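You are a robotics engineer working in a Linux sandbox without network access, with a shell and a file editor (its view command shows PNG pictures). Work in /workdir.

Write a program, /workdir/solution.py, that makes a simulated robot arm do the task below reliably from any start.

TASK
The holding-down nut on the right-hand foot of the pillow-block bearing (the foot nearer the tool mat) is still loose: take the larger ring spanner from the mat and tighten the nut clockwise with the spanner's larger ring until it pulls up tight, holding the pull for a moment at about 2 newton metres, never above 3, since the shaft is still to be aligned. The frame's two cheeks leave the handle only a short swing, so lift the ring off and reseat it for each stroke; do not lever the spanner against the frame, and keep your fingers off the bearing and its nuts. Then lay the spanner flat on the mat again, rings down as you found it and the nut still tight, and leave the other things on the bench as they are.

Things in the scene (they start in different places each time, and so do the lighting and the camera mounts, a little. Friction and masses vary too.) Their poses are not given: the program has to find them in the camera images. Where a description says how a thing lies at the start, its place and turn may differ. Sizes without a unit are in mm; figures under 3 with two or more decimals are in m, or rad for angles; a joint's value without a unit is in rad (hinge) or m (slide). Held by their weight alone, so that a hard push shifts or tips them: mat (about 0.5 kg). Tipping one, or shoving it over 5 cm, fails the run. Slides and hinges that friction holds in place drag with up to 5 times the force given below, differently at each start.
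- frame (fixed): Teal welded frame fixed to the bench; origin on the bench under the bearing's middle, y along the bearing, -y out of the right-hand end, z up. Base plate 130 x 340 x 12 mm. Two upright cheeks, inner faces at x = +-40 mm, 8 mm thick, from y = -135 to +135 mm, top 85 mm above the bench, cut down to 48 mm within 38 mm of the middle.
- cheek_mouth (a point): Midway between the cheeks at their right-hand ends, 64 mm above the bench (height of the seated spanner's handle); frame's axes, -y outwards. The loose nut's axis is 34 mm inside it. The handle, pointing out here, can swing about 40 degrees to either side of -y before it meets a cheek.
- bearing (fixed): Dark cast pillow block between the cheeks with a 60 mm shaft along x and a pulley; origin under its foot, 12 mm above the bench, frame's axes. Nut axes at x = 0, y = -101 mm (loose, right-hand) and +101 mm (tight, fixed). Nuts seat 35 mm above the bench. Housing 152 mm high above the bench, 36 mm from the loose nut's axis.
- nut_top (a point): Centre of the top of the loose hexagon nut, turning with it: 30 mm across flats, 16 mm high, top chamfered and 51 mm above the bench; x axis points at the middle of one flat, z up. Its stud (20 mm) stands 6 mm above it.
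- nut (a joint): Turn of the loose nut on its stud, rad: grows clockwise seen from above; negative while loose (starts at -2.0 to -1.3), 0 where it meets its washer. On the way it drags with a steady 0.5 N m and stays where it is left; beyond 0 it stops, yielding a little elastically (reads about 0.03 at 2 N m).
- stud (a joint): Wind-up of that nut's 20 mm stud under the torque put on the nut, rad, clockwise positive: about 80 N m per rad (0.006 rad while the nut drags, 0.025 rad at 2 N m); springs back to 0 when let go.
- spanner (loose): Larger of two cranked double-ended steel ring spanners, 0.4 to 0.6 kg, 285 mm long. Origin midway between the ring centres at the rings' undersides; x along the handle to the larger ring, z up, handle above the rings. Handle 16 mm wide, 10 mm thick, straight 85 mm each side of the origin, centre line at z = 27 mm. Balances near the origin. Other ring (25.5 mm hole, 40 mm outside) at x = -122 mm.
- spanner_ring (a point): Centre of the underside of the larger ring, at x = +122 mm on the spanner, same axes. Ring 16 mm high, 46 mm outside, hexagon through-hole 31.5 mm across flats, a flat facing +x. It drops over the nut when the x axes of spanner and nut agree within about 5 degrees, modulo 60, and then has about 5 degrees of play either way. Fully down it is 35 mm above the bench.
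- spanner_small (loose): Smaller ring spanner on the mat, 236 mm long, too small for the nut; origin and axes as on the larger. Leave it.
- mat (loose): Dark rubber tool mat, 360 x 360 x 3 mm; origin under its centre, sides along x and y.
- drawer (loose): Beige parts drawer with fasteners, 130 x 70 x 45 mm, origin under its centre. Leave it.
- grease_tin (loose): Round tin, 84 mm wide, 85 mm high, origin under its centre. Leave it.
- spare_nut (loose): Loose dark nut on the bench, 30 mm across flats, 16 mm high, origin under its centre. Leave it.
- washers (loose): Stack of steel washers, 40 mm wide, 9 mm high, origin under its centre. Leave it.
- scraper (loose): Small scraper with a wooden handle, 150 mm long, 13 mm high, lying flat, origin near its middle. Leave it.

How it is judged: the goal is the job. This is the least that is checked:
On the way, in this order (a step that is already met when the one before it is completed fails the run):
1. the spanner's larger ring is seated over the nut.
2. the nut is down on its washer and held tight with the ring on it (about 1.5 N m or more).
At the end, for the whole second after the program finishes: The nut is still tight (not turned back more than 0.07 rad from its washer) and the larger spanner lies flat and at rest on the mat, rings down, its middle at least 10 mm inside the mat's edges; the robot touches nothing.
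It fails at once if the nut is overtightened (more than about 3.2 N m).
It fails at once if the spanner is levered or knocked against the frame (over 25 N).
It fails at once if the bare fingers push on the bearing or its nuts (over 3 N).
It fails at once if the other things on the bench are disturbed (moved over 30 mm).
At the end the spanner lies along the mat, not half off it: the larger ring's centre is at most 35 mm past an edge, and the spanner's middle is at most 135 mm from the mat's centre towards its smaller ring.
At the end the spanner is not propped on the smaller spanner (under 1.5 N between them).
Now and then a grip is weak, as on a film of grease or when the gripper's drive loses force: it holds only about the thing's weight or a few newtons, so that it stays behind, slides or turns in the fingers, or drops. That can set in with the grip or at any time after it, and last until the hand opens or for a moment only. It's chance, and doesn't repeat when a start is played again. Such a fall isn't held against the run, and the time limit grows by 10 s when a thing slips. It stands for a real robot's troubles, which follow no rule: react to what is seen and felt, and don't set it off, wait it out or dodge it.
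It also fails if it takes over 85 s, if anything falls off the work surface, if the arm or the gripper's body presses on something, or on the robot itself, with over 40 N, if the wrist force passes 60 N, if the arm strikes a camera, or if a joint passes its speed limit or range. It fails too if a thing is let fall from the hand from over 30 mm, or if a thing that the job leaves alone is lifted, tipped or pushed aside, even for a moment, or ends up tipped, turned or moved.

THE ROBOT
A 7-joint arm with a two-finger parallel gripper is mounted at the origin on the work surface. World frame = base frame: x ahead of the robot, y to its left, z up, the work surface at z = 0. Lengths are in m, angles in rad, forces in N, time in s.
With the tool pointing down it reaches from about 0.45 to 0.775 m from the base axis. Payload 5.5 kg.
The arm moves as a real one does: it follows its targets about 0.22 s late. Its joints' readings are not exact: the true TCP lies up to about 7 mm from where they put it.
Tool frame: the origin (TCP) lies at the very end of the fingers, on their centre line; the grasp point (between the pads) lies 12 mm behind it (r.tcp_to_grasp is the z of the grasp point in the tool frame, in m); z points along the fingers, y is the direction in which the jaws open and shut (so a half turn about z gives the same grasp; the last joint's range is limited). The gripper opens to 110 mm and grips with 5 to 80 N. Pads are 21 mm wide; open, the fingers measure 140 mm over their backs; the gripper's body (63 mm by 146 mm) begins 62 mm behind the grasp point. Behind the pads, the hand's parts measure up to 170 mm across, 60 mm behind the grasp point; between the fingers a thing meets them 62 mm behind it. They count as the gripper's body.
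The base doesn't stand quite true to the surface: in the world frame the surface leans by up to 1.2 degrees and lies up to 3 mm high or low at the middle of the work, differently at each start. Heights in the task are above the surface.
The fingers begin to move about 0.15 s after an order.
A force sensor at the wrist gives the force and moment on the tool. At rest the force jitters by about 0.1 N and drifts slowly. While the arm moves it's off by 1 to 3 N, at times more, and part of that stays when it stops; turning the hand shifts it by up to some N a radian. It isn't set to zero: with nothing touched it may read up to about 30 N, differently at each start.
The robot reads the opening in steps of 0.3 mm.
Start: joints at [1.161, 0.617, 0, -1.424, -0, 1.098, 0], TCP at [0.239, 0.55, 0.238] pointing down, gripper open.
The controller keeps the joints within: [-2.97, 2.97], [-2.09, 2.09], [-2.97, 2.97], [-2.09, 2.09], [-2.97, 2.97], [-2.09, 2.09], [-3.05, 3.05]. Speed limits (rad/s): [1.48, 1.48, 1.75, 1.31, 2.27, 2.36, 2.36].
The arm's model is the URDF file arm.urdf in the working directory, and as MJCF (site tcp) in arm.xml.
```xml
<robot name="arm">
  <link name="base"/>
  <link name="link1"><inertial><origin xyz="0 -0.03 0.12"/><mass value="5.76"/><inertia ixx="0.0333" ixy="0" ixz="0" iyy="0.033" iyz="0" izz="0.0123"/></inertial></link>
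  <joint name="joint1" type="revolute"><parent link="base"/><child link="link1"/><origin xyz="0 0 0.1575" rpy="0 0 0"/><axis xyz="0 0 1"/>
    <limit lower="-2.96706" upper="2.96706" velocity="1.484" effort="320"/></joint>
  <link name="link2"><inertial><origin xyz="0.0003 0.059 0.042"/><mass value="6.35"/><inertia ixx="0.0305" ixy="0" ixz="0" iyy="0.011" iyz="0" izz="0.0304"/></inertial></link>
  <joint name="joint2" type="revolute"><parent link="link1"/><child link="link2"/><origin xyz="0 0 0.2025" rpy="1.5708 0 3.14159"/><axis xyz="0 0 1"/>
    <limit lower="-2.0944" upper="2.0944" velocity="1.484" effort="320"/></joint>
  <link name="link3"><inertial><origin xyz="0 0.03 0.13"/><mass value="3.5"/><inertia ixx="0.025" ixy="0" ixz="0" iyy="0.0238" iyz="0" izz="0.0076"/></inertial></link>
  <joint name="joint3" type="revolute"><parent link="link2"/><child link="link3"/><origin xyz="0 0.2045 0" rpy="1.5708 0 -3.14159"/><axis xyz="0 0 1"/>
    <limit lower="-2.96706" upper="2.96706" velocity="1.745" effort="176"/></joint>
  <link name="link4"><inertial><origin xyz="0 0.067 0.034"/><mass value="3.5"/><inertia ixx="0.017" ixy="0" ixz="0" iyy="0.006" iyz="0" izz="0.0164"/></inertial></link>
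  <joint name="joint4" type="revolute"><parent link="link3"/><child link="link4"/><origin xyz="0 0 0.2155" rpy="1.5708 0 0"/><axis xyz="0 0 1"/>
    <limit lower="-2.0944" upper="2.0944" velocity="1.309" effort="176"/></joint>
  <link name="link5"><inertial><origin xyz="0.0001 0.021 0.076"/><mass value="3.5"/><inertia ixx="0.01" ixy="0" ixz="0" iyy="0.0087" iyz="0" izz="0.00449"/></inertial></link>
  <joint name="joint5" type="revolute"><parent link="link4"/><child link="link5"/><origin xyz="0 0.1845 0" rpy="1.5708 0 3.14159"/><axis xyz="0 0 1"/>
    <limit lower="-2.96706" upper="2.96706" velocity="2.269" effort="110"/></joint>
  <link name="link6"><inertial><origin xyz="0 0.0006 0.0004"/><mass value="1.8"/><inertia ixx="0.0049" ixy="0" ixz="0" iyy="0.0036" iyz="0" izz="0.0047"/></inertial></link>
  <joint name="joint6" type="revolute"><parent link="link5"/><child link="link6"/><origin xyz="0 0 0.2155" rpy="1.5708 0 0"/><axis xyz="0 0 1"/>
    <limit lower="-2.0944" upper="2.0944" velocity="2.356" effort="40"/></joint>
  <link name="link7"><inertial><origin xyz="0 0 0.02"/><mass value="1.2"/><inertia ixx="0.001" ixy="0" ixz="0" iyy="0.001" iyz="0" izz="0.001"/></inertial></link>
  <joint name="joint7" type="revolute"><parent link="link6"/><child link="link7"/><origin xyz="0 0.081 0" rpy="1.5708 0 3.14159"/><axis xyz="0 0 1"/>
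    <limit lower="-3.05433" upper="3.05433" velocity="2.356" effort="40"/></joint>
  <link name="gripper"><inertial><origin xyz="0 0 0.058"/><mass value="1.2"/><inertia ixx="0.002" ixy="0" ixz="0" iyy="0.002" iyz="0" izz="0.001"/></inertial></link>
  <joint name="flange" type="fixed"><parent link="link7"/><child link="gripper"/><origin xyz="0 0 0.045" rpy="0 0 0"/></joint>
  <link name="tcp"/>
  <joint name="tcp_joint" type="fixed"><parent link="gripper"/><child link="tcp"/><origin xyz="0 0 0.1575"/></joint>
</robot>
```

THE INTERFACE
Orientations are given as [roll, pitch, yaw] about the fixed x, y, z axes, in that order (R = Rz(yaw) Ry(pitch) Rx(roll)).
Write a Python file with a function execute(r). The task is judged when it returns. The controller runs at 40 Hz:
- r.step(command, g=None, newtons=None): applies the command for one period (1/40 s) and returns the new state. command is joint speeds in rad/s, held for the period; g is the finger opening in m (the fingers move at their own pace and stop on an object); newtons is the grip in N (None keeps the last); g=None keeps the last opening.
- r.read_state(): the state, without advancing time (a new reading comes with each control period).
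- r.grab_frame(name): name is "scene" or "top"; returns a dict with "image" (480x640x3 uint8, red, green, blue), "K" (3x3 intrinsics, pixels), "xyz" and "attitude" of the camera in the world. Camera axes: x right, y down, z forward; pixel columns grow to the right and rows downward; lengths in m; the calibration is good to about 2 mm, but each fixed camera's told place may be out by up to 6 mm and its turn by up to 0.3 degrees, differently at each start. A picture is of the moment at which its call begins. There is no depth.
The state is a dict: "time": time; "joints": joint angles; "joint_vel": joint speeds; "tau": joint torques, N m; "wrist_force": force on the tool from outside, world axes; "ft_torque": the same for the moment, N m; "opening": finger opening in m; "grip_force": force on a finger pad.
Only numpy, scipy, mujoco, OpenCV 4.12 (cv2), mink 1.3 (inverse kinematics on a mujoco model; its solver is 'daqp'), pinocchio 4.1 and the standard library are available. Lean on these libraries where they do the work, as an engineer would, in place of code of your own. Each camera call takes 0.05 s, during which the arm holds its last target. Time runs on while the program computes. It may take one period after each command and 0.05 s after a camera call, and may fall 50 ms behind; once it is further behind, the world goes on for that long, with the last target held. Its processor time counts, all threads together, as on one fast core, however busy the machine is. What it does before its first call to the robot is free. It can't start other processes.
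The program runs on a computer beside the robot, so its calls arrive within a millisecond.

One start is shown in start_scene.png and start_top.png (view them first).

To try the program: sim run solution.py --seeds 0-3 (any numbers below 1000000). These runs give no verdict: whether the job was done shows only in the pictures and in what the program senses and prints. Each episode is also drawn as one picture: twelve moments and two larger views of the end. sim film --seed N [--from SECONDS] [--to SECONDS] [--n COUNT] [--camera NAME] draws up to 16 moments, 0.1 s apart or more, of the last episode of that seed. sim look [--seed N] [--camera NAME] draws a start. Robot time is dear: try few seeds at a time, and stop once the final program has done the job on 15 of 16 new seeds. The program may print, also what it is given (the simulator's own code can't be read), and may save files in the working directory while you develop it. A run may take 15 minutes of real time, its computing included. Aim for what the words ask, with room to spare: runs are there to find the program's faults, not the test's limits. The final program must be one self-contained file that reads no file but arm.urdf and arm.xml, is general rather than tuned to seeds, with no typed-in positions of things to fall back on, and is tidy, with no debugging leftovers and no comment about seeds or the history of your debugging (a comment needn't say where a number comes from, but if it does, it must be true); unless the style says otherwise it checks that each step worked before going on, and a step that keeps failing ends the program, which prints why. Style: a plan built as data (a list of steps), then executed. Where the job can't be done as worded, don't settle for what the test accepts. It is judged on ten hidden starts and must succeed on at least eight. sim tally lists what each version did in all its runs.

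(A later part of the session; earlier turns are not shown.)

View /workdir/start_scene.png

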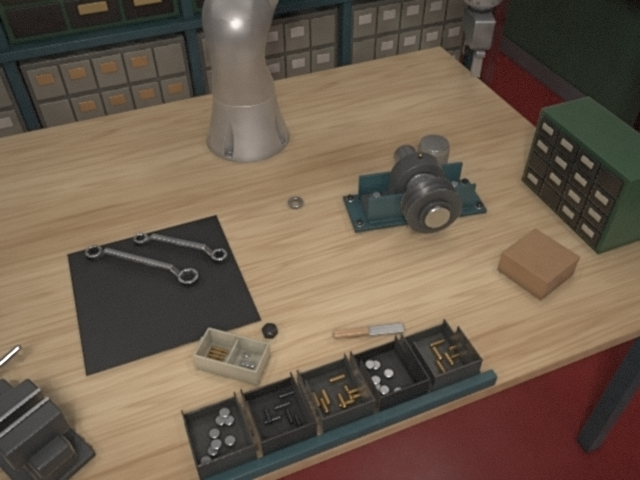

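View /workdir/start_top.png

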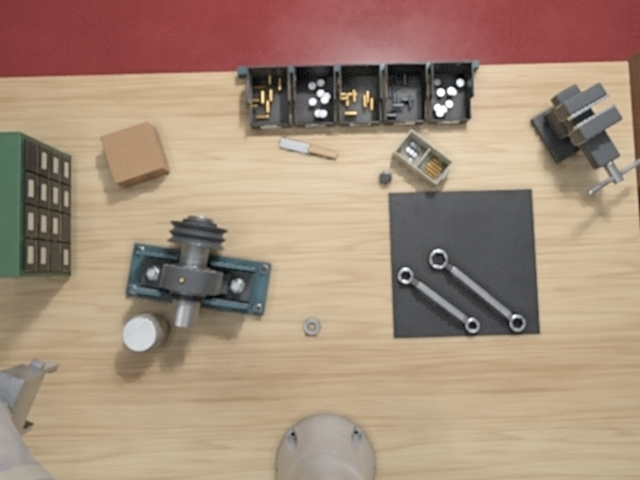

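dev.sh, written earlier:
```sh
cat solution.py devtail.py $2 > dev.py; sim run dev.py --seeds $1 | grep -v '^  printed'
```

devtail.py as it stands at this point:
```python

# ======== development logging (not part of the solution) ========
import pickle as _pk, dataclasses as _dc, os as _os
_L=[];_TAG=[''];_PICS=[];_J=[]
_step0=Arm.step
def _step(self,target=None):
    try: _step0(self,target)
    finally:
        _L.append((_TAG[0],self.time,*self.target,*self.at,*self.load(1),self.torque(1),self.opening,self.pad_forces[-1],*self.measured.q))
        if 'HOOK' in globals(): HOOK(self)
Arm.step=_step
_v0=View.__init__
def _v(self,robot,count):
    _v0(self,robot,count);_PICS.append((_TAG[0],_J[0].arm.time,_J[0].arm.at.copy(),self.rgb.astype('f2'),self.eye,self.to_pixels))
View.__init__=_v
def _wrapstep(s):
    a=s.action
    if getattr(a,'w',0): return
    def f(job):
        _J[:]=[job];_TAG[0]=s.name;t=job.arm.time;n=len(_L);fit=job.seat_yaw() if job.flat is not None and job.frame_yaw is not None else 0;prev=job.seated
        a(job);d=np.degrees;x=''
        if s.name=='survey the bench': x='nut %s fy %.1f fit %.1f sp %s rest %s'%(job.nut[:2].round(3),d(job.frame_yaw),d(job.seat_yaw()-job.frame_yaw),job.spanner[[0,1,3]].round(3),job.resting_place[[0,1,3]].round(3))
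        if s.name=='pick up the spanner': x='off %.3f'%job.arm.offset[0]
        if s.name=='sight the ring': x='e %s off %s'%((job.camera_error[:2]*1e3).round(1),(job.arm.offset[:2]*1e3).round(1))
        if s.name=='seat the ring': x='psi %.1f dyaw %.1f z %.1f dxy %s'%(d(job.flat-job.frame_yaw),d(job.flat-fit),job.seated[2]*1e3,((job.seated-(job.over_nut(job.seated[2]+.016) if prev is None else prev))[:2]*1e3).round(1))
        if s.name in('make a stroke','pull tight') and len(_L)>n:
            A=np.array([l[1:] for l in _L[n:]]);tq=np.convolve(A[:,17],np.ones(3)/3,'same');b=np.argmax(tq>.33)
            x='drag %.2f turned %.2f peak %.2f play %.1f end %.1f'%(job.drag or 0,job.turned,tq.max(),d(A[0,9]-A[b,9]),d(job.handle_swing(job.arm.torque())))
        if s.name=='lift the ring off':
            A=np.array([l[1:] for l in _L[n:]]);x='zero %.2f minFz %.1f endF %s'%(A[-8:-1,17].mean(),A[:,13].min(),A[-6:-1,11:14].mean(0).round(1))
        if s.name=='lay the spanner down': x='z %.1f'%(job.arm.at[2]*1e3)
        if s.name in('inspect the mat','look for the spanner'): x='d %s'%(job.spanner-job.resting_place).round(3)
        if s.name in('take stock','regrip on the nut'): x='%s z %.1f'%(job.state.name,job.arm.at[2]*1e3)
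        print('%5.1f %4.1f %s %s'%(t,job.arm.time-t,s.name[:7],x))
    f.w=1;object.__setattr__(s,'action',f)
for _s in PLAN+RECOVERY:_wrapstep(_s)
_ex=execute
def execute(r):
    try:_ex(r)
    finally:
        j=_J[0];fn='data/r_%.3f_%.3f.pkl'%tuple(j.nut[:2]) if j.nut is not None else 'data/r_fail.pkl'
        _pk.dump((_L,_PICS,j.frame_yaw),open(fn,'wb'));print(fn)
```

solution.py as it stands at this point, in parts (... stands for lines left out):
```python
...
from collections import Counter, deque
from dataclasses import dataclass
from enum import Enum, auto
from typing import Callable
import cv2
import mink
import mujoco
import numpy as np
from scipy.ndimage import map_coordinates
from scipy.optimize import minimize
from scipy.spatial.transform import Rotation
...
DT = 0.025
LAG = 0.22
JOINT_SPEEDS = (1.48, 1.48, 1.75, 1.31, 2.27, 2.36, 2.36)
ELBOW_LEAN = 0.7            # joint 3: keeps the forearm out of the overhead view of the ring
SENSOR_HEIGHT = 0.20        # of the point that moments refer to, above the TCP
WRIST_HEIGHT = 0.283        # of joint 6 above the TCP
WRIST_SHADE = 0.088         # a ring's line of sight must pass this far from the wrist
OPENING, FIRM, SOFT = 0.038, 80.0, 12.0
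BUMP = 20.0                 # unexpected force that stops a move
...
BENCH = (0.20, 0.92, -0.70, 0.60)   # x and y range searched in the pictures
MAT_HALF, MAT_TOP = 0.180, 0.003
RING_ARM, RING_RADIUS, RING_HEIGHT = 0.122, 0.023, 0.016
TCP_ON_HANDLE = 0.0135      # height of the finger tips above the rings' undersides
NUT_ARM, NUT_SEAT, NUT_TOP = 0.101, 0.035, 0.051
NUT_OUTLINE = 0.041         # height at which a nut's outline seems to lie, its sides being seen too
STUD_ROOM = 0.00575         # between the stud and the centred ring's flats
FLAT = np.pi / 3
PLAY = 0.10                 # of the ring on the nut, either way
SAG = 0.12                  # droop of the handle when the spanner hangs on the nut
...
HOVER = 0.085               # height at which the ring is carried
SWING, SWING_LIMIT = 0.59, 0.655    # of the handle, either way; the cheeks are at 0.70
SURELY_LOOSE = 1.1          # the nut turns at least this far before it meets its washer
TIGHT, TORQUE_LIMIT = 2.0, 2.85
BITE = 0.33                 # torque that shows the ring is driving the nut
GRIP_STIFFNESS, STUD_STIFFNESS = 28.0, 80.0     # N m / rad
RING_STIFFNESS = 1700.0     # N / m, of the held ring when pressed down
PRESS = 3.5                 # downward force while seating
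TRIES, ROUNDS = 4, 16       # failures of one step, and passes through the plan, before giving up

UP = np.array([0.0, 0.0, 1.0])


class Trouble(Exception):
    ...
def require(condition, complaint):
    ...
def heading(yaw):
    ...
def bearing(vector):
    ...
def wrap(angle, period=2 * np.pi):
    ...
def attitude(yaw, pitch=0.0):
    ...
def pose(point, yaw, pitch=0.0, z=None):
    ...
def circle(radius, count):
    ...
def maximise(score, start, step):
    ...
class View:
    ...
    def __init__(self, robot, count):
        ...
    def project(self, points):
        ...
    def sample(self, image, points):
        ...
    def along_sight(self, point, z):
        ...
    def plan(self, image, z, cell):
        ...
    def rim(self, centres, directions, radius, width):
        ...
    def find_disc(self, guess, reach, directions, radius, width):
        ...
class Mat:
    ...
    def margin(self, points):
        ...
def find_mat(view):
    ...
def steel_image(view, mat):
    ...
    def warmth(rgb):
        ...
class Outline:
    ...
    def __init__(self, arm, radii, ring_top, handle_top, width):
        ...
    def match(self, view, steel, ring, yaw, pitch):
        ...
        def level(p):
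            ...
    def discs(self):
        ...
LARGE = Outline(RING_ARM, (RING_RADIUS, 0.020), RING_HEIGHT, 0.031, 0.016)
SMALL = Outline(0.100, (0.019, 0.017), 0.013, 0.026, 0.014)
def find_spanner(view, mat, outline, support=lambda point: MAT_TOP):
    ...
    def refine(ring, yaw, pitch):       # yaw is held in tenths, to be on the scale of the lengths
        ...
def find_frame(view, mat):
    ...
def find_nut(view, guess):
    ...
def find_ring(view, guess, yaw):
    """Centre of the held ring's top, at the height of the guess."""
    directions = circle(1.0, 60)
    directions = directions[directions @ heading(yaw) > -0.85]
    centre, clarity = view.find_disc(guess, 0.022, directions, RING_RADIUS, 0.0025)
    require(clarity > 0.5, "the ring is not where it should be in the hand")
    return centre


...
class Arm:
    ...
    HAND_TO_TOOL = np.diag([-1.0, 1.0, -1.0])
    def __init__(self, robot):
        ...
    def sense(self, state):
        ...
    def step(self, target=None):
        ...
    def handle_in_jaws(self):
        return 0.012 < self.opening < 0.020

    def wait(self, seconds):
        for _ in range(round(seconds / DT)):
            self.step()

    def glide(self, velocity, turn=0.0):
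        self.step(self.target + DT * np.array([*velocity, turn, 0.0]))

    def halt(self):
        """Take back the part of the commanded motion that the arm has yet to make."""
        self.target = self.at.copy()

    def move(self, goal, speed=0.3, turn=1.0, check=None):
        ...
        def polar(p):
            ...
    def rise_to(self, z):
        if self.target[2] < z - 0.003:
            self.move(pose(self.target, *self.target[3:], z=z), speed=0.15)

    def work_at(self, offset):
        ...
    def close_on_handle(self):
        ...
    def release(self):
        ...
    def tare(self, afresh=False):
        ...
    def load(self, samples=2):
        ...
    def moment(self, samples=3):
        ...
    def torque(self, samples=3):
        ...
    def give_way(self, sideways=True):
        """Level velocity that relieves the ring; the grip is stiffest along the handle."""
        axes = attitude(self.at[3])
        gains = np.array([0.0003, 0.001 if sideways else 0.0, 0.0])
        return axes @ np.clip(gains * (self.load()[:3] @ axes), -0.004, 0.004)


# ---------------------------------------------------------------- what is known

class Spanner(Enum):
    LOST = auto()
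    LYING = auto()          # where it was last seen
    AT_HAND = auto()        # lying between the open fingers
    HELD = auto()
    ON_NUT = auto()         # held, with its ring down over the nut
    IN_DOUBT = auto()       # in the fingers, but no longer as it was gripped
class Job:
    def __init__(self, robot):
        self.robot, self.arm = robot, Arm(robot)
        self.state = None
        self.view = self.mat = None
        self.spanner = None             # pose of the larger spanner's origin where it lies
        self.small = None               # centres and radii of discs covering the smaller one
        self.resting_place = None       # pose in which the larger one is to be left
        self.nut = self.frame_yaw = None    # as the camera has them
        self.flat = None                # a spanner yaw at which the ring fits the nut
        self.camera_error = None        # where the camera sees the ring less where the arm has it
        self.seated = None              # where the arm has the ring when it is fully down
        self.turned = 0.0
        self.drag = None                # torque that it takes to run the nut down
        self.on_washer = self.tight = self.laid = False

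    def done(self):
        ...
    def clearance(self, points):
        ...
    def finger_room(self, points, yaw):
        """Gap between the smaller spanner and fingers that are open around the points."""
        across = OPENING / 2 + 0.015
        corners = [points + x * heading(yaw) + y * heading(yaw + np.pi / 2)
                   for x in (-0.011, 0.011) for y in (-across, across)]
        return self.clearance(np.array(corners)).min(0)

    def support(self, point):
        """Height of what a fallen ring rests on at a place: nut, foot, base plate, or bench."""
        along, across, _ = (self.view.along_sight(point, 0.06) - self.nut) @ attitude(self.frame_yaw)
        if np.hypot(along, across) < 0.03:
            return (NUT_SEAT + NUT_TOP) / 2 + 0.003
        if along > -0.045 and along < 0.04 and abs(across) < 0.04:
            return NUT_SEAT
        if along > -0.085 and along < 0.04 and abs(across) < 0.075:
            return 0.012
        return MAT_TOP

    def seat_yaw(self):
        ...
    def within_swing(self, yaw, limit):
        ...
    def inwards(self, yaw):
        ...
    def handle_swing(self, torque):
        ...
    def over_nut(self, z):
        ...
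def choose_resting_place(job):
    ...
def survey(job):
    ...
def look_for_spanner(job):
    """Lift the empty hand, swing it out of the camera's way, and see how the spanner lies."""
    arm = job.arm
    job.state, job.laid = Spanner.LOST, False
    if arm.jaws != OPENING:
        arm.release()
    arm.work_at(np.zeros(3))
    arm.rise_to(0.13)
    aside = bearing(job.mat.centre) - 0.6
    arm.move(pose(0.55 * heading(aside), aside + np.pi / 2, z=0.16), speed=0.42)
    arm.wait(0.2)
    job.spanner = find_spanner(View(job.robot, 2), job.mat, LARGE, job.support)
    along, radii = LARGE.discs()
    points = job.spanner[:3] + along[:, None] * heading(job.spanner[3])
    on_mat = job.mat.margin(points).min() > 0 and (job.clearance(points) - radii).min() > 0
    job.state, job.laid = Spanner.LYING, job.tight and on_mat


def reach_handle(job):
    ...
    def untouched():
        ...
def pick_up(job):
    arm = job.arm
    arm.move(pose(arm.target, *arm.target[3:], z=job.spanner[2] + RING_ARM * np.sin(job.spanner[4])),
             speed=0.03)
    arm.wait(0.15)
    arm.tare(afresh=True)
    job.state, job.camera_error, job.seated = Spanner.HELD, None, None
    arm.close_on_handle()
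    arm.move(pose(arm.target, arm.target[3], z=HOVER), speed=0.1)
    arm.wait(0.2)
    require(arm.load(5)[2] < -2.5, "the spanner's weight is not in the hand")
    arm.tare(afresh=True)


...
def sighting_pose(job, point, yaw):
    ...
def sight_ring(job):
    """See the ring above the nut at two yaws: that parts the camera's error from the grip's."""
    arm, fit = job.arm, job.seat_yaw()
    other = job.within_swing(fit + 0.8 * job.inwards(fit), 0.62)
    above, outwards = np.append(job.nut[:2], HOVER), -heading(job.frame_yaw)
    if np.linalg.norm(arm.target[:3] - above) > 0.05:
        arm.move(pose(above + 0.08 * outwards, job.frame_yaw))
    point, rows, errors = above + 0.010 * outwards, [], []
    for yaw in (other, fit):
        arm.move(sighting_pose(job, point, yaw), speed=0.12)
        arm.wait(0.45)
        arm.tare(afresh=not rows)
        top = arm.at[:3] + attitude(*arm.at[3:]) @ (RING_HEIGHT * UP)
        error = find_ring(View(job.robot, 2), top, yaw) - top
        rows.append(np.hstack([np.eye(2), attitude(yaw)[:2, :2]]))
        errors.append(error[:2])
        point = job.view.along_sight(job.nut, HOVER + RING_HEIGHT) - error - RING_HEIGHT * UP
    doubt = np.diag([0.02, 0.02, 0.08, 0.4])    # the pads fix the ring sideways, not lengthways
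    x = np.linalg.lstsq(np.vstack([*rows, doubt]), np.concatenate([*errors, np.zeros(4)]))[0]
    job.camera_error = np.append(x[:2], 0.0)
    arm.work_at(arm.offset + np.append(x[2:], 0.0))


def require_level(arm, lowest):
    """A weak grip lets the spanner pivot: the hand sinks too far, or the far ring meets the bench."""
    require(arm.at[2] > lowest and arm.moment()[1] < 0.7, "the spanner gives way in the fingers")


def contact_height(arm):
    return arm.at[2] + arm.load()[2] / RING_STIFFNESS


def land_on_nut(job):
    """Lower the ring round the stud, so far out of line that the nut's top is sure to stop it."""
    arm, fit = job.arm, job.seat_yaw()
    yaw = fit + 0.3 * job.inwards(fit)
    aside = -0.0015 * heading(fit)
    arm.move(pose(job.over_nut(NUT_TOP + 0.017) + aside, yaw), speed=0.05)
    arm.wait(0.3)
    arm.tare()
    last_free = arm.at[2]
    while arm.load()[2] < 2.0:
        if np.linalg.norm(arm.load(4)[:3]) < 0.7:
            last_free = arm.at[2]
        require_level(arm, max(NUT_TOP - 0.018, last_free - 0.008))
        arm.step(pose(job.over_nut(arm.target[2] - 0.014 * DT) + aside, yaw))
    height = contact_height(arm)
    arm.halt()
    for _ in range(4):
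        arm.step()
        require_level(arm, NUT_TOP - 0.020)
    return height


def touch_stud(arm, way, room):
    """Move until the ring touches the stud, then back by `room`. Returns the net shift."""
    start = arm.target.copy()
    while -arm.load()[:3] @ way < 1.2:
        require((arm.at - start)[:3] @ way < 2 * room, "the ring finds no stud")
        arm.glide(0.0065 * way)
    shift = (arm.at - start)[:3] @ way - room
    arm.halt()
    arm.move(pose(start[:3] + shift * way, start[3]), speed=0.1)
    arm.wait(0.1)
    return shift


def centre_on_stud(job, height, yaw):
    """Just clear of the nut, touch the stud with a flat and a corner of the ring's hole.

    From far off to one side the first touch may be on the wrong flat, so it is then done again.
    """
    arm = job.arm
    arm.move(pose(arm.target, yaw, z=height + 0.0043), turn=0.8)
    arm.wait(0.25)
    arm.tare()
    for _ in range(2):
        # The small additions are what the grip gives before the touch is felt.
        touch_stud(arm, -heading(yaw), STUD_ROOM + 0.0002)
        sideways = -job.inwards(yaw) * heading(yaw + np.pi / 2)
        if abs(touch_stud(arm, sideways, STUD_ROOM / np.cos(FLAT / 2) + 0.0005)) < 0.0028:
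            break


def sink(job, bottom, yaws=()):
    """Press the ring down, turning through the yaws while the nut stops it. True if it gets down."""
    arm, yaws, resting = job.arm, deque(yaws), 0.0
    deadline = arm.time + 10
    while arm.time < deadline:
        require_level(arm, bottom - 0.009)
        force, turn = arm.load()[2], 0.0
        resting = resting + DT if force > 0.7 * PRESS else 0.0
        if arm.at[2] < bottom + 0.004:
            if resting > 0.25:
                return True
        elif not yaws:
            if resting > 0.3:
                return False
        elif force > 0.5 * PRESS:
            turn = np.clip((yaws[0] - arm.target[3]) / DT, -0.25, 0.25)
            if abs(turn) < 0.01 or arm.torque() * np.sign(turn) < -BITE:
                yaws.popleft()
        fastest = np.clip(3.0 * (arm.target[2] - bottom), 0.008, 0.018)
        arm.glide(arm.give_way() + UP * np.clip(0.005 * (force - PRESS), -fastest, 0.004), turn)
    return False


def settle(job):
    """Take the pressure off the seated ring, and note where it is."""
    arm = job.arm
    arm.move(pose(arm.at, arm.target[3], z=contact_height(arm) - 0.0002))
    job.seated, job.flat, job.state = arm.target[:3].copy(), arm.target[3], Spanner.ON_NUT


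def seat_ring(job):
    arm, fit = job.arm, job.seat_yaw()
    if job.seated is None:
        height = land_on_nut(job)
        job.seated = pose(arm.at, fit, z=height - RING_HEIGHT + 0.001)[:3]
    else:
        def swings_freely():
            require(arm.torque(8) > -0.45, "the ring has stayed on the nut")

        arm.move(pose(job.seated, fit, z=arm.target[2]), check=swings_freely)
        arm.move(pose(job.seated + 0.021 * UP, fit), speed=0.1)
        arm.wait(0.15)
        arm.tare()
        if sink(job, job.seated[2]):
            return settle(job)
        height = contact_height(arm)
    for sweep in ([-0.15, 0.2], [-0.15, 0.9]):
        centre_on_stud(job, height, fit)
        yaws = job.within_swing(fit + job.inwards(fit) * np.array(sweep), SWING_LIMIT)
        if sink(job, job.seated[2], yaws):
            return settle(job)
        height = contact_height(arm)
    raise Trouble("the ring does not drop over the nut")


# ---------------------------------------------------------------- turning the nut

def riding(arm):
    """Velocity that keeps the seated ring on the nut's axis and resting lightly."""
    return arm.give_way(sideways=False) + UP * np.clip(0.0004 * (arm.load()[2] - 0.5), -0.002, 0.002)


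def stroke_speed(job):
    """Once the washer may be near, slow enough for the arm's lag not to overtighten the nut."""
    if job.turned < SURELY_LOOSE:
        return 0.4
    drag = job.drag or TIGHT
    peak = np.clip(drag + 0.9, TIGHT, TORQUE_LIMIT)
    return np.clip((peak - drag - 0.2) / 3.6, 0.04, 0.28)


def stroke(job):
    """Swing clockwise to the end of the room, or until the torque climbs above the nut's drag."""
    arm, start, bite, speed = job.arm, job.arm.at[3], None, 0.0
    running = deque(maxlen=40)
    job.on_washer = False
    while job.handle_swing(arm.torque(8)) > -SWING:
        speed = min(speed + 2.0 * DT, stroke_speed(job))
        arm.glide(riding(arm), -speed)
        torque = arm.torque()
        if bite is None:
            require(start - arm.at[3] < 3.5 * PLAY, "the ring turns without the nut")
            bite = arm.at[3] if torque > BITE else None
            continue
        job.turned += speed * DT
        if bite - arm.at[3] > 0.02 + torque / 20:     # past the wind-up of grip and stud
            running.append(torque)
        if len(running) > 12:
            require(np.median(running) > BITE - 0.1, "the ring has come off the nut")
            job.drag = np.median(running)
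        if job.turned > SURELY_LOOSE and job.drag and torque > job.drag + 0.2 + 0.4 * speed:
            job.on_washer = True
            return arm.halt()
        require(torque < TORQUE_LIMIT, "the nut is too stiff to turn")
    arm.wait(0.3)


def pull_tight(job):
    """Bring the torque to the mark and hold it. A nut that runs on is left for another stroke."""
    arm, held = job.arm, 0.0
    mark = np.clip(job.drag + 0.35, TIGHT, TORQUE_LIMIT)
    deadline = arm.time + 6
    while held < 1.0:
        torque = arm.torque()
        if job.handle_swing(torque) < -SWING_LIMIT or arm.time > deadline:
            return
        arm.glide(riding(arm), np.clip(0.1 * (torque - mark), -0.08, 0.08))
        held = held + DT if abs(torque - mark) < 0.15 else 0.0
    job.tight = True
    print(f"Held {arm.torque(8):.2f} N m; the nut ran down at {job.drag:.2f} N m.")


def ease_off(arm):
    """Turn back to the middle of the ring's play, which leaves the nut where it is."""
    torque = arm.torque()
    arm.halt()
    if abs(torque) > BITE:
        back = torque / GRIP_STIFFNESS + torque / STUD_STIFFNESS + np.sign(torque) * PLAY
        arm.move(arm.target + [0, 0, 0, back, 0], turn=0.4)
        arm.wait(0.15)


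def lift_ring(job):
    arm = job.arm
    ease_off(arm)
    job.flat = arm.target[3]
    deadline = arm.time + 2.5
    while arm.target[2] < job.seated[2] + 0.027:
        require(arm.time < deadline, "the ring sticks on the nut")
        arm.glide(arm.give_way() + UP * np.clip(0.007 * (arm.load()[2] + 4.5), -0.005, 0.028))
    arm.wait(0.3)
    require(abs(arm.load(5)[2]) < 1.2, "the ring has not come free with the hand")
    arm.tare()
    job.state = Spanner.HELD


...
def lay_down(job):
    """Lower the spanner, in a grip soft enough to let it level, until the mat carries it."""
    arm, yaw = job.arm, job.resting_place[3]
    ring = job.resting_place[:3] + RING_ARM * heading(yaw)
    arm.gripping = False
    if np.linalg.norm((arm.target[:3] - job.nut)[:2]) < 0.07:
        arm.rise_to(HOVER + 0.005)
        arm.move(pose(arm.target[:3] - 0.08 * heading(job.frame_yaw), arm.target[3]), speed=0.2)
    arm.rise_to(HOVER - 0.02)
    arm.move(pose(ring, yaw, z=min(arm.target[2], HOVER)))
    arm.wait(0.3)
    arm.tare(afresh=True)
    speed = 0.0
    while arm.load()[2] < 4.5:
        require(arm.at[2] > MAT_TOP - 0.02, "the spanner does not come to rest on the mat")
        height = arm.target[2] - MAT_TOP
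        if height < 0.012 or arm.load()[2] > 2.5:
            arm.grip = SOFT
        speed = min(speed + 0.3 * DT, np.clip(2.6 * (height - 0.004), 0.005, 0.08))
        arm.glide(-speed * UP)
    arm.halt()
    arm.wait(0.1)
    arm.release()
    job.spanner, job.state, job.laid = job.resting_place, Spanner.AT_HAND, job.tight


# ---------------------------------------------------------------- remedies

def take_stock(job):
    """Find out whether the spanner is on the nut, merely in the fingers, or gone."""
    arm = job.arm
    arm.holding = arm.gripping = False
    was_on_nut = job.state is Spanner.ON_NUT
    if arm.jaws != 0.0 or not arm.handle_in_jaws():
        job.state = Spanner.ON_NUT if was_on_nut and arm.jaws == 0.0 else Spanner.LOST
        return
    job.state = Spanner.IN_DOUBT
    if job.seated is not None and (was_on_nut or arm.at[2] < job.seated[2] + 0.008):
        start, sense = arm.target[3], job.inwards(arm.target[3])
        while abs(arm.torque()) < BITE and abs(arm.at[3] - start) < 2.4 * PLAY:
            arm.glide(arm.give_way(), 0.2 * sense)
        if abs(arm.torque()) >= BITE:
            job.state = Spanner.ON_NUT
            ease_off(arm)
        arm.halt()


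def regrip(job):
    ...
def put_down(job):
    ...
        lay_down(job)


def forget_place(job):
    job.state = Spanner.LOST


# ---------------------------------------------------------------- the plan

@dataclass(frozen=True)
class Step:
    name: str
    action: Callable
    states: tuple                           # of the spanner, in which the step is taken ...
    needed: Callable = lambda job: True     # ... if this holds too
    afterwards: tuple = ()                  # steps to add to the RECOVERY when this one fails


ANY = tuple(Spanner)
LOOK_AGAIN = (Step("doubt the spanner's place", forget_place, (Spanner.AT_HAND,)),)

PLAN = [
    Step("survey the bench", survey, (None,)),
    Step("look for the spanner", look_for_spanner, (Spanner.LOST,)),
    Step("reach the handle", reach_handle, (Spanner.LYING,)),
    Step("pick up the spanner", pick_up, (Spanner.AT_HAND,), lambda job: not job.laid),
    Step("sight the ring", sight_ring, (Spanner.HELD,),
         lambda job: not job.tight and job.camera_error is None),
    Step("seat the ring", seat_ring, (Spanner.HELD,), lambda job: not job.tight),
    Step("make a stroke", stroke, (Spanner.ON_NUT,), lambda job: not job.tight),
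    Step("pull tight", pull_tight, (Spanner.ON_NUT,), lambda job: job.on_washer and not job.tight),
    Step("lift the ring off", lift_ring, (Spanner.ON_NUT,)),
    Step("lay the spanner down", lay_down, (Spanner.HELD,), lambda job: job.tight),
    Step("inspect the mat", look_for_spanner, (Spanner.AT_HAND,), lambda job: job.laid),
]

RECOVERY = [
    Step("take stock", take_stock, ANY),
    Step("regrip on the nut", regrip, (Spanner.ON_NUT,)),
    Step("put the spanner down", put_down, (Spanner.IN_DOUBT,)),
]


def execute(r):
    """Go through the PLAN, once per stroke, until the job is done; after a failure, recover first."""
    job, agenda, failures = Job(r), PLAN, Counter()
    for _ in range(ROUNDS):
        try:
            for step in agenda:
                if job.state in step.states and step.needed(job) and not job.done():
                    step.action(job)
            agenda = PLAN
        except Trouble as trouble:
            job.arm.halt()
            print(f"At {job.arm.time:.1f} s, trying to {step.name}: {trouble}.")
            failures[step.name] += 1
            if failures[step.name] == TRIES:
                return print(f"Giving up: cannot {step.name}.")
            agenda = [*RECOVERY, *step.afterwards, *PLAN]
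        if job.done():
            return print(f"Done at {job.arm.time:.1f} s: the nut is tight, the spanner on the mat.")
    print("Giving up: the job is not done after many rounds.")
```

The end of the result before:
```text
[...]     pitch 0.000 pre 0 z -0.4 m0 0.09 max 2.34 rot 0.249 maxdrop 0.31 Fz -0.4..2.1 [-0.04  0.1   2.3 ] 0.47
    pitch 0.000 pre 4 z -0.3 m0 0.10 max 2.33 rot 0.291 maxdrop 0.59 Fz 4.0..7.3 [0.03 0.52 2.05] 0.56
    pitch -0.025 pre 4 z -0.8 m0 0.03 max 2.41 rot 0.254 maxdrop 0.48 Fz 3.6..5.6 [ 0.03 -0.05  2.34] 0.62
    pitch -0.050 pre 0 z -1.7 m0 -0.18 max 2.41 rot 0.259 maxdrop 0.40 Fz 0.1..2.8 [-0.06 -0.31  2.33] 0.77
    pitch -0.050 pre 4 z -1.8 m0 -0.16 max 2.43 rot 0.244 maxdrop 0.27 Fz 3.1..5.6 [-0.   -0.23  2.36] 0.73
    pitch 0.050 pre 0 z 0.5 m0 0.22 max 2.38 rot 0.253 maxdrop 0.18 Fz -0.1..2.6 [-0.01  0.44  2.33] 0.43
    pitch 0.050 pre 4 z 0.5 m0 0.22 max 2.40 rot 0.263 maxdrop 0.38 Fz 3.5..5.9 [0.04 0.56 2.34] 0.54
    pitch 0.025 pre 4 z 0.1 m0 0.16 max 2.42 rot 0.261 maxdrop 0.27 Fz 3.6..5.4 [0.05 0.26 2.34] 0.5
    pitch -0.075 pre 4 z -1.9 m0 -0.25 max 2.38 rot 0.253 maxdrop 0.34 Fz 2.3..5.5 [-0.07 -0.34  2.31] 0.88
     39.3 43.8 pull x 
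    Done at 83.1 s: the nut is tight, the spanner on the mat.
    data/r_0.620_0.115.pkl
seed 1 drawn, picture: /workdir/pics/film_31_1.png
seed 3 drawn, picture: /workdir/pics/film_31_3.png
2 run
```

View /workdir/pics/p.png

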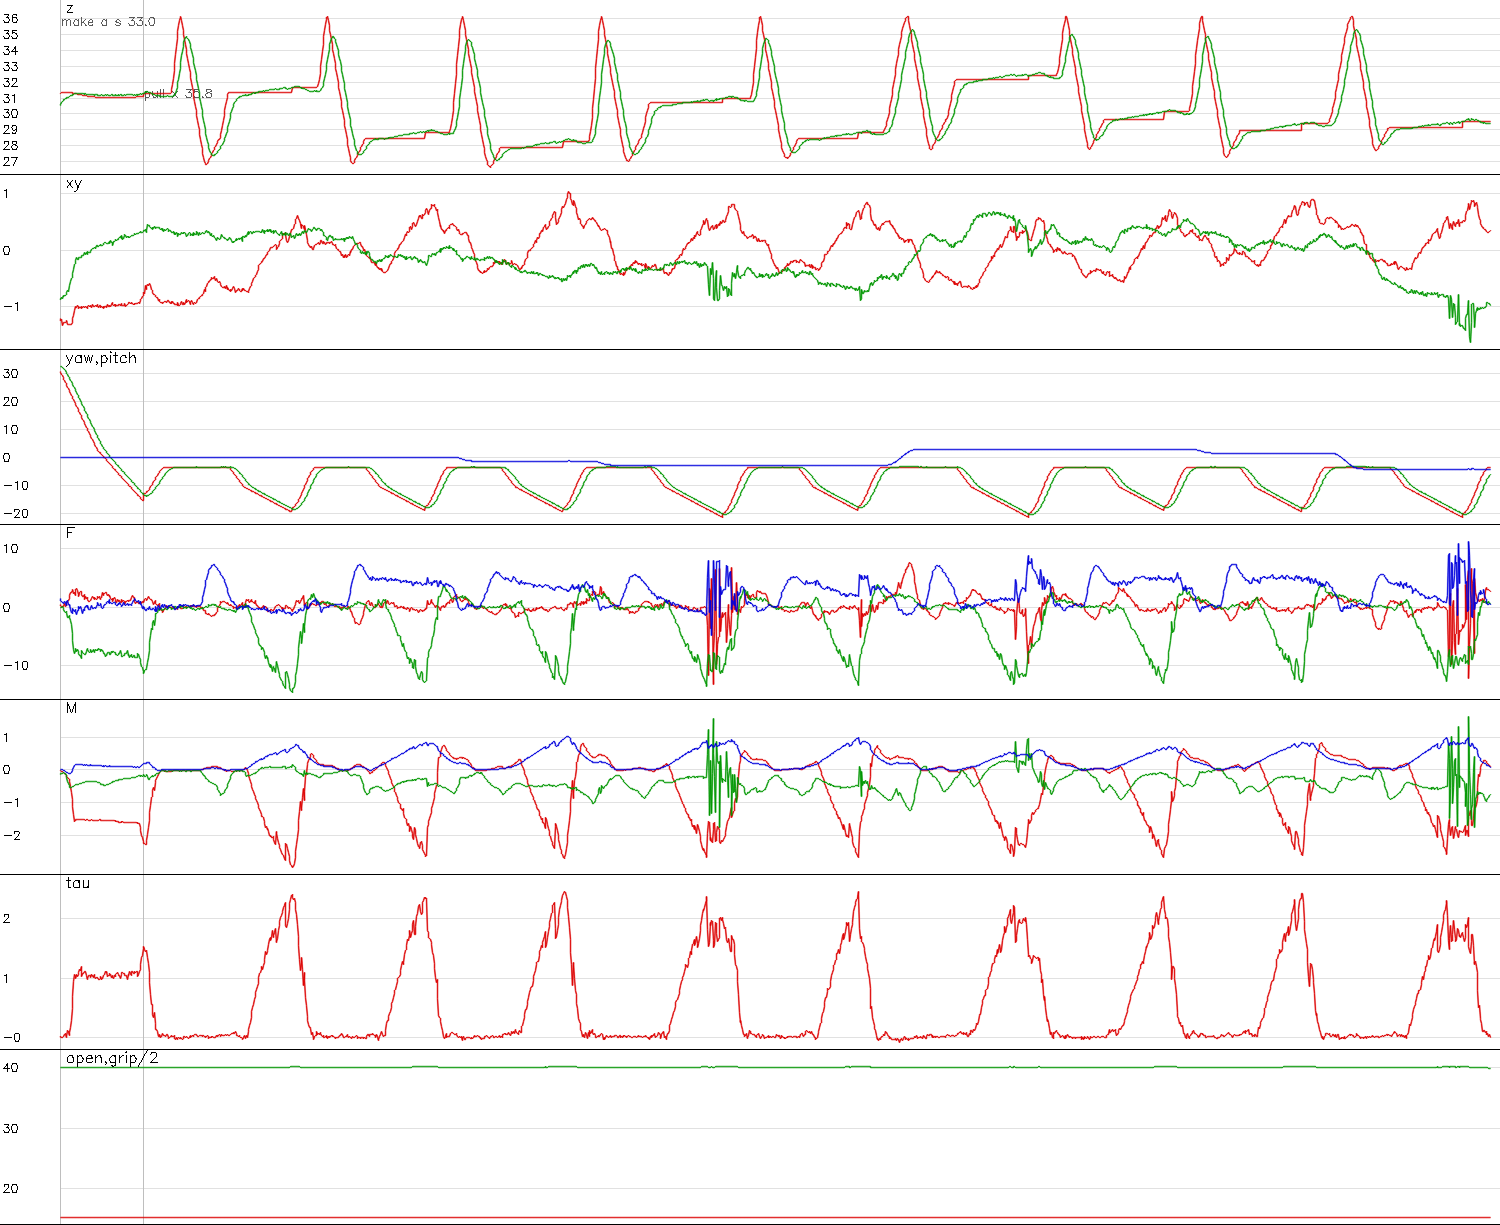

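```bash
cd /workdir; python3 - <<'E'
s=open('solution.py').read()
def rep(a,b):
    global s
    assert s.count(a)==1,(s.count(a),a); s=s.replace(a,b)
def between(a,b,new):
    global s
    i=s.index(a);j=s.index(b,i);s=s[:i]+new+s[j:]
rep("PRESS = 3.5                 # downward force while seating","""PRESS = 3.8                 # downward force that seats the ring and keeps it from riding up
TILT, CLEARING_TILT = -0.02, -0.045     # of the hand at the nut: against the grip's give when
                                        # pressing, and to pass over the smaller spanner""")
rep('''    def glide(self, velocity, turn=0.0):
        self.step(self.target + DT * np.array([*velocity, turn, 0.0]))
''','''    def glide(self, velocity, turn=0.0, tilt=0.0):
        self.step(self.target + DT * np.array([*velocity, turn, tilt]))

    def but(self, point=None, z=None, yaw=None, pitch=None):
        """The present target with the given parts replaced."""
        return pose(self.target if point is None else point, self.target[3] if yaw is None else yaw,
                    self.target[4] if pitch is None else pitch, z)
''')
rep("self.move(pose(self.target, *self.target[3:], z=z), speed=0.15)","self.move(self.but(z=z), speed=0.15)")
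rep('''-0.004, 0.004)


# ---------------------------------------------------------------- what is known''','''-0.004, 0.004)

    def levelling(self, slack=0.25):
        """Pitch rate that squares the ring with the nut, unless it binds by less than `slack`."""
        moment = self.moment()[1]
        return np.clip(-0.12 * (moment - np.clip(moment, -slack, slack)), -0.08, 0.08)


# ---------------------------------------------------------------- what is known''')
rep('''        self.turned = 0.0
''','''        self.ring_missed = False        # the camera failed to find the ring in the hand
        self.turned = 0.0
''')
rep('''    def support(self, point):''','''    def over_small_spanner(self, yaws):
        """Whether the seated spanner's far ring is above the smaller spanner at any of the yaws."""
        return self.clearance(self.nut - 2 * RING_ARM * heading(yaws)).min() < 0.035

    def support(self, point):''')
rep("along > -0.045 and along < 0.04 and","-0.045 < along < 0.04 and")
rep("along > -0.085 and along < 0.04 and","-0.085 < along < 0.04 and")
rep('''    require(clarity > 0.5, "the ring is not where it should be in the hand")
    return centre''','''    return centre if clarity > 0.5 else None''')
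rep('"""Centre of the held ring\'s top, at the height of the guess."""','"""Centre of the held ring\'s top at the height of the guess, or None."""')
rep('''        error = find_ring(View(job.robot, 2), top, yaw) - top
''','''        seen = find_ring(View(job.robot, 2), top, yaw)
        job.ring_missed = seen is None
        require(not job.ring_missed, "the ring is not where it should be in the hand")
        error = seen - top
''')
rep("job.state, job.laid = Spanner.LOST, False","job.state, job.laid, job.ring_missed = Spanner.LOST, False, False")
rep('''    arm.move(pose(arm.target, *arm.target[3:], z=job.spanner[2] + RING_ARM * np.sin(job.spanner[4])),
             speed=0.03)
''','''    arm.move(arm.but(z=job.spanner[2] + RING_ARM * np.sin(job.spanner[4])), speed=0.03)
''')
rep("arm.move(pose(arm.target, arm.target[3], z=HOVER), speed=0.1)","arm.move(arm.but(z=HOVER, pitch=0.0), speed=0.1)")
between("def require_level","def stroke_speed",'''def require_level(arm, lowest):
    """A weak grip lets the spanner pivot: the hand sinks too far, or the far ring meets the bench."""
    require(arm.at[2] > lowest and arm.moment()[1] < 0.8, "the spanner gives way in the fingers")


def contact_height(arm):
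    return arm.at[2] + arm.load()[2] / RING_STIFFNESS


def land_on_nut(job):
    """Lower the ring round the stud, turned out of line so that the nut's top stops it."""
    arm, fit = job.arm, job.seat_yaw()
    tight_spot = job.over_small_spanner(job.frame_yaw + np.linspace(-SWING_LIMIT, SWING_LIMIT, 20))
    arm.move(pose(job.over_nut(NUT_TOP + 0.018), fit + 0.33 * job.inwards(fit),
                  CLEARING_TILT if tight_spot else TILT), speed=0.05)
    arm.wait(0.3)
    arm.tare()
    last_free = arm.at[2]
    while arm.load()[2] < 2.0:
        if np.linalg.norm(arm.load(4)[:3]) < 0.7:
            last_free = arm.at[2]
        require_level(arm, max(NUT_TOP - 0.018, last_free - 0.008))
        arm.step(arm.but(job.over_nut(arm.target[2] - 0.014 * DT)))
    height = contact_height(arm)
    arm.halt()
    for _ in range(4):
        arm.step()
        require_level(arm, NUT_TOP - 0.020)
    return height


def touch_stud(arm, way, room):
    """Move until the ring touches the stud, then back by `room`. Returns the net shift."""
    start = arm.target[:3].copy()
    while -arm.load()[:3] @ way < 1.2:
        require((arm.at[:3] - start) @ way < 2 * room, "the ring finds no stud")
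        arm.glide(0.0065 * way)
    travel = (arm.at[:3] - start) @ way
    require(travel > 0.001, "the ring has no room around the stud")
    arm.halt()
    arm.move(arm.but(start + (travel - room) * way), speed=0.1)
    arm.wait(0.1)
    return travel - room


def centre_on_stud(job, height, yaw):
    """Just clear of the nut, touch the stud with a flat and a corner of the ring's hole.

    From far off to one side the first touch may be on the wrong flat, so it is then done again.
    """
    arm = job.arm

    def turns_freely():
        require(abs(arm.torque(8)) < 0.45, "the ring is caught on the nut")

    arm.move(arm.but(z=height + 0.0043, yaw=yaw), turn=0.7, check=turns_freely)
    arm.wait(0.25)
    arm.tare()
    sideways = -job.inwards(yaw) * heading(yaw + np.pi / 2)
    for _ in range(2):
        # The small additions are what the grip gives before the touch is felt.
        touch_stud(arm, -heading(yaw), STUD_ROOM + 0.0002)
        if abs(touch_stud(arm, sideways, STUD_ROOM / np.cos(FLAT / 2) + 0.0005)) < 0.0029:
            break


def pressing(arm, fastest):
    """Velocity that presses the ring down and keeps it from binding."""
    return arm.give_way() + UP * np.clip(0.005 * (arm.load()[2] - PRESS), -fastest, 0.004)


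def sink(job, bottom, yaws=()):
    """Press the ring down, turning through the yaws while the nut stops it. True if it gets down."""
    arm, yaws, resting = job.arm, deque(yaws), 0.0
    deadline = arm.time + 8
    while arm.time < deadline:
        require_level(arm, bottom - 0.009)
        force, turn = arm.load()[2], 0.0
        resting = resting + DT if force > 0.8 * PRESS else 0.0
        if arm.at[2] < bottom + 0.003:
            if resting > 0.3:
                return True
        elif not yaws:
            if resting > 0.3:
                return False
        elif force > 0.5 * PRESS:
            turn = np.clip((yaws[0] - arm.target[3]) / DT, -0.25, 0.25)
            if abs(turn) < 0.01 or arm.torque() * np.sign(turn) < -BITE:
                yaws.popleft()
        arm.glide(pressing(arm, np.clip(3.0 * (arm.target[2] - bottom), 0.007, 0.018)), turn)
    return False


def hold_down(job):
    """Note where the seated ring is, and fix the hand's height with the ring pressed down."""
    arm = job.arm
    job.seated = np.append(arm.target[:2], contact_height(arm))
    arm.target[2] = job.seated[2] - PRESS / RING_STIFFNESS
    job.flat, job.state = arm.target[3], Spanner.ON_NUT


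def seat_ring(job):
    """Bring the ring down over the nut: directly if its place is known, otherwise by touch."""
    arm, fit = job.arm, job.seat_yaw()

    def swings_freely():
        require(arm.torque(8) > -0.45, "the ring has stayed on the nut")

    if job.seated is None:
        height = land_on_nut(job)
        job.seated = np.append(arm.at[:2], height - RING_HEIGHT + 0.001)
    else:
        arm.move(arm.but(job.seated, z=arm.target[2], yaw=fit), check=swings_freely)
        arm.move(arm.but(z=job.seated[2] + 0.021), speed=0.1)
        arm.wait(0.15)
        arm.tare()
        if sink(job, job.seated[2]):
            return hold_down(job)
        height = contact_height(arm)
    for sweep in ([-0.15, 0.2], [-0.15, 0.9]):
        centre_on_stud(job, height, fit)
        yaws = job.within_swing(fit + job.inwards(fit) * np.array(sweep), SWING_LIMIT)
        if sink(job, job.seated[2], yaws):
            hold_down(job)
            job.nut[:2] += (job.seated - job.over_nut(job.seated[2] + RING_HEIGHT))[:2]
            return
        height = contact_height(arm)
    raise Trouble("the ring does not drop over the nut")


# ---------------------------------------------------------------- turning the nut

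def turn_ring(arm, rate):
    """One period of turning about the nut, keeping the ring on its axis and square with it."""
    arm.glide(arm.give_way(sideways=False), rate, arm.levelling())


''')
rep("    running = deque(maxlen=40)\n","    running, turned_before = deque(maxlen=40), job.turned\n")
rep("        arm.glide(riding(arm), -speed)\n","        turn_ring(arm, -speed)\n")
rep("job.turned += speed * DT","job.turned = turned_before + bite - arm.at[3]")
rep('''"the nut is too stiff to turn")
    arm.wait(0.3)
''','''"the nut is too stiff to turn")
    arm.wait(0.3)
    if bite is not None:
        job.turned = turned_before + bite - arm.at[3]
''')
between("def pull_tight","def ease_off",'''def pull_tight(job):
    """Bring the torque to the mark and hold it. If the ring runs on instead, it is reseated."""
    arm, held = job.arm, 0.0
    mark = np.clip(job.drag + 0.35, TIGHT, TORQUE_LIMIT)
    deadline, furthest = arm.time + 6, arm.target[3] - 0.13
    while held < 1.0:
        torque = arm.torque()
        if arm.time > deadline or arm.target[3] < furthest or job.handle_swing(torque) < -SWING_LIMIT:
            return print(f"At {arm.time:.1f} s the pull did not hold; reseating.")
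        turn_ring(arm, np.clip(0.1 * (torque - mark), -0.08, 0.08))
        held = held + DT if abs(torque - mark) < 0.2 else 0.0
    job.tight = True
    print(f"Held {arm.torque(8):.2f} N m; the nut ran down at {job.drag:.2f} N m.")


''')
rep('''    torque = arm.torque()
    arm.halt()
    if abs(torque) > BITE:
        back = torque / GRIP_STIFFNESS + torque / STUD_STIFFNESS + np.sign(torque) * PLAY
        arm.move(arm.target + [0, 0, 0, back, 0], turn=0.4)
''','''    torque = arm.torque()
    if abs(torque) > BITE:
        back = torque / GRIP_STIFFNESS + torque / STUD_STIFFNESS + np.sign(torque) * PLAY
        arm.target[3] = arm.at[3]
        arm.move(arm.but(yaw=arm.at[3] + back), turn=0.4)
''')
rep("np.clip(0.007 * (arm.load()[2] + 4.5), -0.005, 0.028))","np.clip(0.007 * (arm.load()[2] + 4.5), -0.005, 0.03))")
rep("arm.move(pose(arm.target[:3] - 0.08 * heading(job.frame_yaw), arm.target[3]), speed=0.2)","arm.move(arm.but(arm.target[:3] - 0.08 * heading(job.frame_yaw)), speed=0.2)")
between("def take_stock","# ---------------------------------------------------------------- the plan",'''def ring_bites(job):
    """Whether a slight turn, clockwise if there is room, meets the nut's flats."""
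    arm, start = job.arm, job.arm.target[3]
    sense = -1.0 if job.handle_swing(0.0) > 2.4 * PLAY - SWING else 1.0
    while abs(arm.torque()) < BITE:
        if abs(arm.target[3] - start) > 2.4 * PLAY:
            return False
        arm.glide(arm.give_way(), 0.15 * sense)
    ease_off(arm)
    return True


def take_stock(job):
    """Find out whether the spanner is on the nut, merely in the fingers, or gone."""
    arm, was_on_nut = job.arm, job.state is Spanner.ON_NUT
    arm.holding = arm.gripping = False
    arm.wait(0.2)
    if arm.jaws != 0.0 or not arm.handle_in_jaws():
        job.state = Spanner.ON_NUT if was_on_nut else Spanner.LOST
        arm.release()
        return
    job.state = Spanner.IN_DOUBT
    low = job.seated is not None and (was_on_nut or arm.at[2] < job.seated[2] + 0.008)
    # Over the smaller spanner it must not be let go to hang.
    if low and ring_bites(job) and not job.over_small_spanner(arm.target[3]):
        job.state = Spanner.ON_NUT


def regrip(job):
    """Let the spanner hang on the nut, grip it afresh at its droop and bring it level."""
    arm = job.arm
    job.state = Spanner.IN_DOUBT
    if arm.target[2] > job.seated[2] + 0.003:
        arm.move(arm.but(job.seated), speed=0.04)
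    if arm.jaws != OPENING:
        arm.release()
    arm.move(arm.but(job.seated + 0.002 * UP, pitch=SAG), speed=0.05, turn=0.3)
    arm.wait(0.15)
    arm.close_on_handle()
    while arm.target[4] > 0:
        arm.glide(pressing(arm, 0.004), tilt=-0.12)
    for _ in range(round(1.2 / DT)):
        require_level(arm, job.seated[2] - 0.012)
        arm.glide(pressing(arm, 0.006), tilt=arm.levelling(slack=0.0))
    hold_down(job)


def put_down(job):
    """Lay a doubtfully held spanner on the mat, where it can be gripped afresh."""
    arm = job.arm
    if arm.at[2] < MAT_TOP + 0.006:
        arm.release()
        job.state = Spanner.AT_HAND
    else:
        arm.holding = True
        lay_down(job)


''')
rep('''    afterwards: tuple = ()                  # steps to add to the RECOVERY when this one fails
''','')
rep('''ANY = tuple(Spanner)
LOOK_AGAIN = (Step("doubt the spanner's place", forget_place, (Spanner.AT_HAND,)),)

''','')
rep('take_stock, ANY)','take_stock, tuple(Spanner))')
rep('''(Spanner.IN_DOUBT,)),
''','''(Spanner.IN_DOUBT,)),
    Step("see how it lies", look_for_spanner, (Spanner.AT_HAND,), lambda job: job.ring_missed),
''')
rep("agenda = [*RECOVERY, *step.afterwards, *PLAN]","agenda = RECOVERY + PLAN")
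open('solution.py','w').write(s)
d=open('devtail.py').read()
d=d.replace("x='%s z %.1f'%(job.state.name,job.arm.at[2]*1e3)","x='%s z %.1f pitch %.3f'%(job.state.name,job.arm.at[2]*1e3,job.arm.target[4])").replace("end %.1f'%(job.drag","pitch %.3f end %.1f'%(job.drag").replace("d(A[0,9]-A[b,9]),","d(A[0,9]-A[b,9]),job.arm.target[4],")
d=d.replace("prev=job.seated\n","prev=job.seated;n0=None if job.nut is None else job.nut.copy()\n").replace("(job.seated-(job.over_nut(job.seated[2]+.016) if prev is None else prev))","(job.nut-n0 if prev is None else job.seated-prev)")
open('devtail.py','w').write(d)
E
cat t_inj.py > t1.py; cat >> t1.py <<'E'
SCEN={(.548,-.006):[('pull',1,.8,'dip')],(.602,.153):[('make a',1,1.5,'dip'),('pull',1,.8,'dip')],(.62,.115):[('lift the',1,1.0,'drop'),('lift the',3,.9,'weak')]}
E
sh dev.sh 0,1,3 t1.py
```

```text
seed 0: ran (85.59 s, 1.19 s of it while the program computed)
  peaks (forces smoothed over 0.04 s; joint_speed as a share of its limit): {'wrist_N': 11.17, 'joint_speed': 0.72}
      0.0  0.0 survey  nut [ 0.548 -0.006] fy 78.6 fit 19.0 sp [ 0.51  -0.423  0.996] rest [ 0.512 -0.407  0.796]
      0.0  7.0 reach t 
      7.0  2.9 pick up off 0.122
      9.8  4.2 sight t e [ 4.7 -0.1] off [122.9   1.1]
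     14.1  9.0 seat th psi 19.0 dyaw 0.0 z 39.7 dxy [1.8 0.1]
     23.1  2.8 make a  drag 1.02 turned 0.89 peak 1.16 play 3.3 pitch -0.045 end -34.2
     25.9  2.1 lift th zero 0.01 minFz -0.7 endF [-0.1 -0.5  0.5]
     28.0  4.2 seat th psi 32.9 dyaw 0.0 z 39.4 dxy [-0.2 -0.3]
     32.2  3.3 make a  drag 1.03 turned 1.60 peak 1.34 play 5.9 pitch -0.044 end -11.4
       INJECT ('dip', 36.325)
    At 36.4 s, trying to pull tight: the grip has gone weak.
     36.4  1.1 take st IN_DOUBT z 37.4 pitch -0.043
     37.5  6.4 put the 
     43.9  2.9 pick up off 0.123
     46.8  4.3 sight t e [5.3 0. ] off [123.    1.8]
     51.1 19.0 seat th psi -5.8 dyaw -38.7 z 39.0 dxy [-0.8  0.7]
     70.1  1.0 make a  drag 1.03 turned 1.66 peak 1.40 play 5.2 pitch -0.043 end -11.8
    Held 1.97 N m; the nut ran down at 1.03 N m.
     71.1  2.0 pull ti drag 1.03 turned 1.66 peak 2.09 play 0.0 pitch -0.040 end -13.1
     73.0  2.3 lift th zero -0.03 minFz -1.1 endF [-0.2 -0.   0.1]
     75.3  6.2 lay the z 3.0
     81.5  2.6 inspect d [ 0.003 -0.004 -0.    -0.009  0.   ]
    Done at 84.1 s: the nut is tight, the spanner on the mat.
    data/r_0.549_-0.006.pkl
seed 1: ran (69.46 s, 0.61 s of it while the program computed)
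  peaks (forces smoothed over 0.04 s; joint_speed as a share of its limit): {'wrist_N': 9.78, 'joint_speed': 0.78}
      0.0  0.0 survey  nut [0.602 0.153] fy 99.8 fit 22.1 sp [ 0.382 -0.346  1.131] rest [ 0.393 -0.346  1.131]
      0.0  6.4 reach t 
      6.4  2.9 pick up off 0.122
      9.3  4.5 sight t e [0.5 5.9] off [118.5   0.8]
     13.8  9.7 seat th psi 22.1 dyaw 0.0 z 30.6 dxy [-0.2 -0.1]
       INJECT ('dip', 24.9583)
    At 25.0 s, trying to make a stroke: the grip has gone weak.
     25.0  1.0 take st ON_NUT z 28.6 pitch -0.018
     26.0  4.6 regrip  ON_NUT z 28.4 pitch -0.007
     30.6  2.0 make a  drag 1.00 turned 0.85 peak 1.08 play 5.3 pitch -0.008 end -34.0
     32.6  2.1 lift th zero -0.04 minFz -0.8 endF [-0.4 -0.1  0.4]
     34.7  9.3 seat th psi 33.0 dyaw 0.0 z 31.2 dxy [ 1.3 -0.7]
     44.0  3.2 make a  drag 1.04 turned 1.55 peak 1.38 play 5.8 pitch -0.015 end -10.7
       INJECT ('dip', 48.0083)
    At 48.1 s, trying to pull tight: the grip has gone weak.
     48.1  1.1 take st ON_NUT z 29.1 pitch -0.015
     49.2  4.6 regrip  ON_NUT z 29.2 pitch -0.010
     53.8  1.0 make a  drag 1.04 turned 1.61 peak 1.35 play 5.1 pitch -0.010 end -11.6
    Held 1.95 N m; the nut ran down at 1.04 N m.
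     54.8  2.4 pull ti drag 1.04 turned 1.61 peak 2.15 play 0.0 pitch -0.011 end -13.6
     57.2  2.3 lift th zero -0.00 minFz -0.7 endF [-0.   0.1  0. ]
     59.5  6.1 lay the z 6.9
     65.6  2.4 inspect d [ 0.002  0.006 -0.    -0.001  0.   ]
    Done at 68.0 s: the nut is tight, the spanner on the mat.
    data/r_0.603_0.151.pkl
seed 3: ran (61.11 s, 1.23 s of it while the program computed)
  peaks (forces smoothed over 0.04 s; joint_speed as a share of its limit): {'wrist_N': 10.56, 'joint_speed': 0.73}
      0.0  0.0 survey  nut [0.62  0.115] fy 91.1 fit 19.3 sp [ 0.497 -0.41   1.207] rest [ 0.502 -0.385  1.207]
      0.0  6.9 reach t 
      6.9  2.9 pick up off 0.122
      9.8  4.5 sight t e [ 4.3 -4.7] off [128.6   0.5]
     14.3 13.5 seat th psi 19.3 dyaw -0.0 z 38.9 dxy [-2.2 -2.3]
     27.8  2.8 make a  drag 1.06 turned 0.75 peak 1.20 play 11.4 pitch -0.019 end -33.8
       INJECT ('drop', 31.6)
    At 31.8 s, trying to lift the ring off: the grip has gone weak.
     31.8  0.6 take st ON_NUT z 40.6 pitch -0.019
     32.4  4.2 regrip  ON_NUT z 35.9 pitch 0.003
     36.6  0.7 make a  drag 1.06 turned 0.75 peak 0.40 play 6.4 pitch 0.003 end -33.2
     37.3  2.1 lift th zero 0.03 minFz -0.4 endF [0.2 0.  0.2]
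     39.4  4.0 seat th psi 33.4 dyaw 0.0 z 39.0 dxy [-0.  -0.5]
     43.4  2.9 make a  drag 1.02 turned 1.43 peak 1.32 play 6.9 pitch 0.004 end -10.6
    Held 2.01 N m; the nut ran down at 1.02 N m.
     46.2  2.5 pull ti drag 1.02 turned 1.43 peak 2.02 play 0.0 pitch 0.004 end -12.4
       INJECT ('weak', 49.625)
     48.7  2.4 lift th zero -0.01 minFz -1.5 endF [-0.1  0.2 -0. ]
     51.1  5.9 lay the z 6.1
     57.0  2.5 inspect d [ 0.003 -0.007 -0.    -0.004  0.   ]
    Done at 59.5 s: the nut is tight, the spanner on the mat.
    data/r_0.617_0.113.pkl
seed 0 drawn, picture: /workdir/pics/film_34_0.png
seed 1 drawn, picture: /workdir/pics/film_34_1.png
seed 3 drawn, picture: /workdir/pics/film_34_3.png
3 run
```

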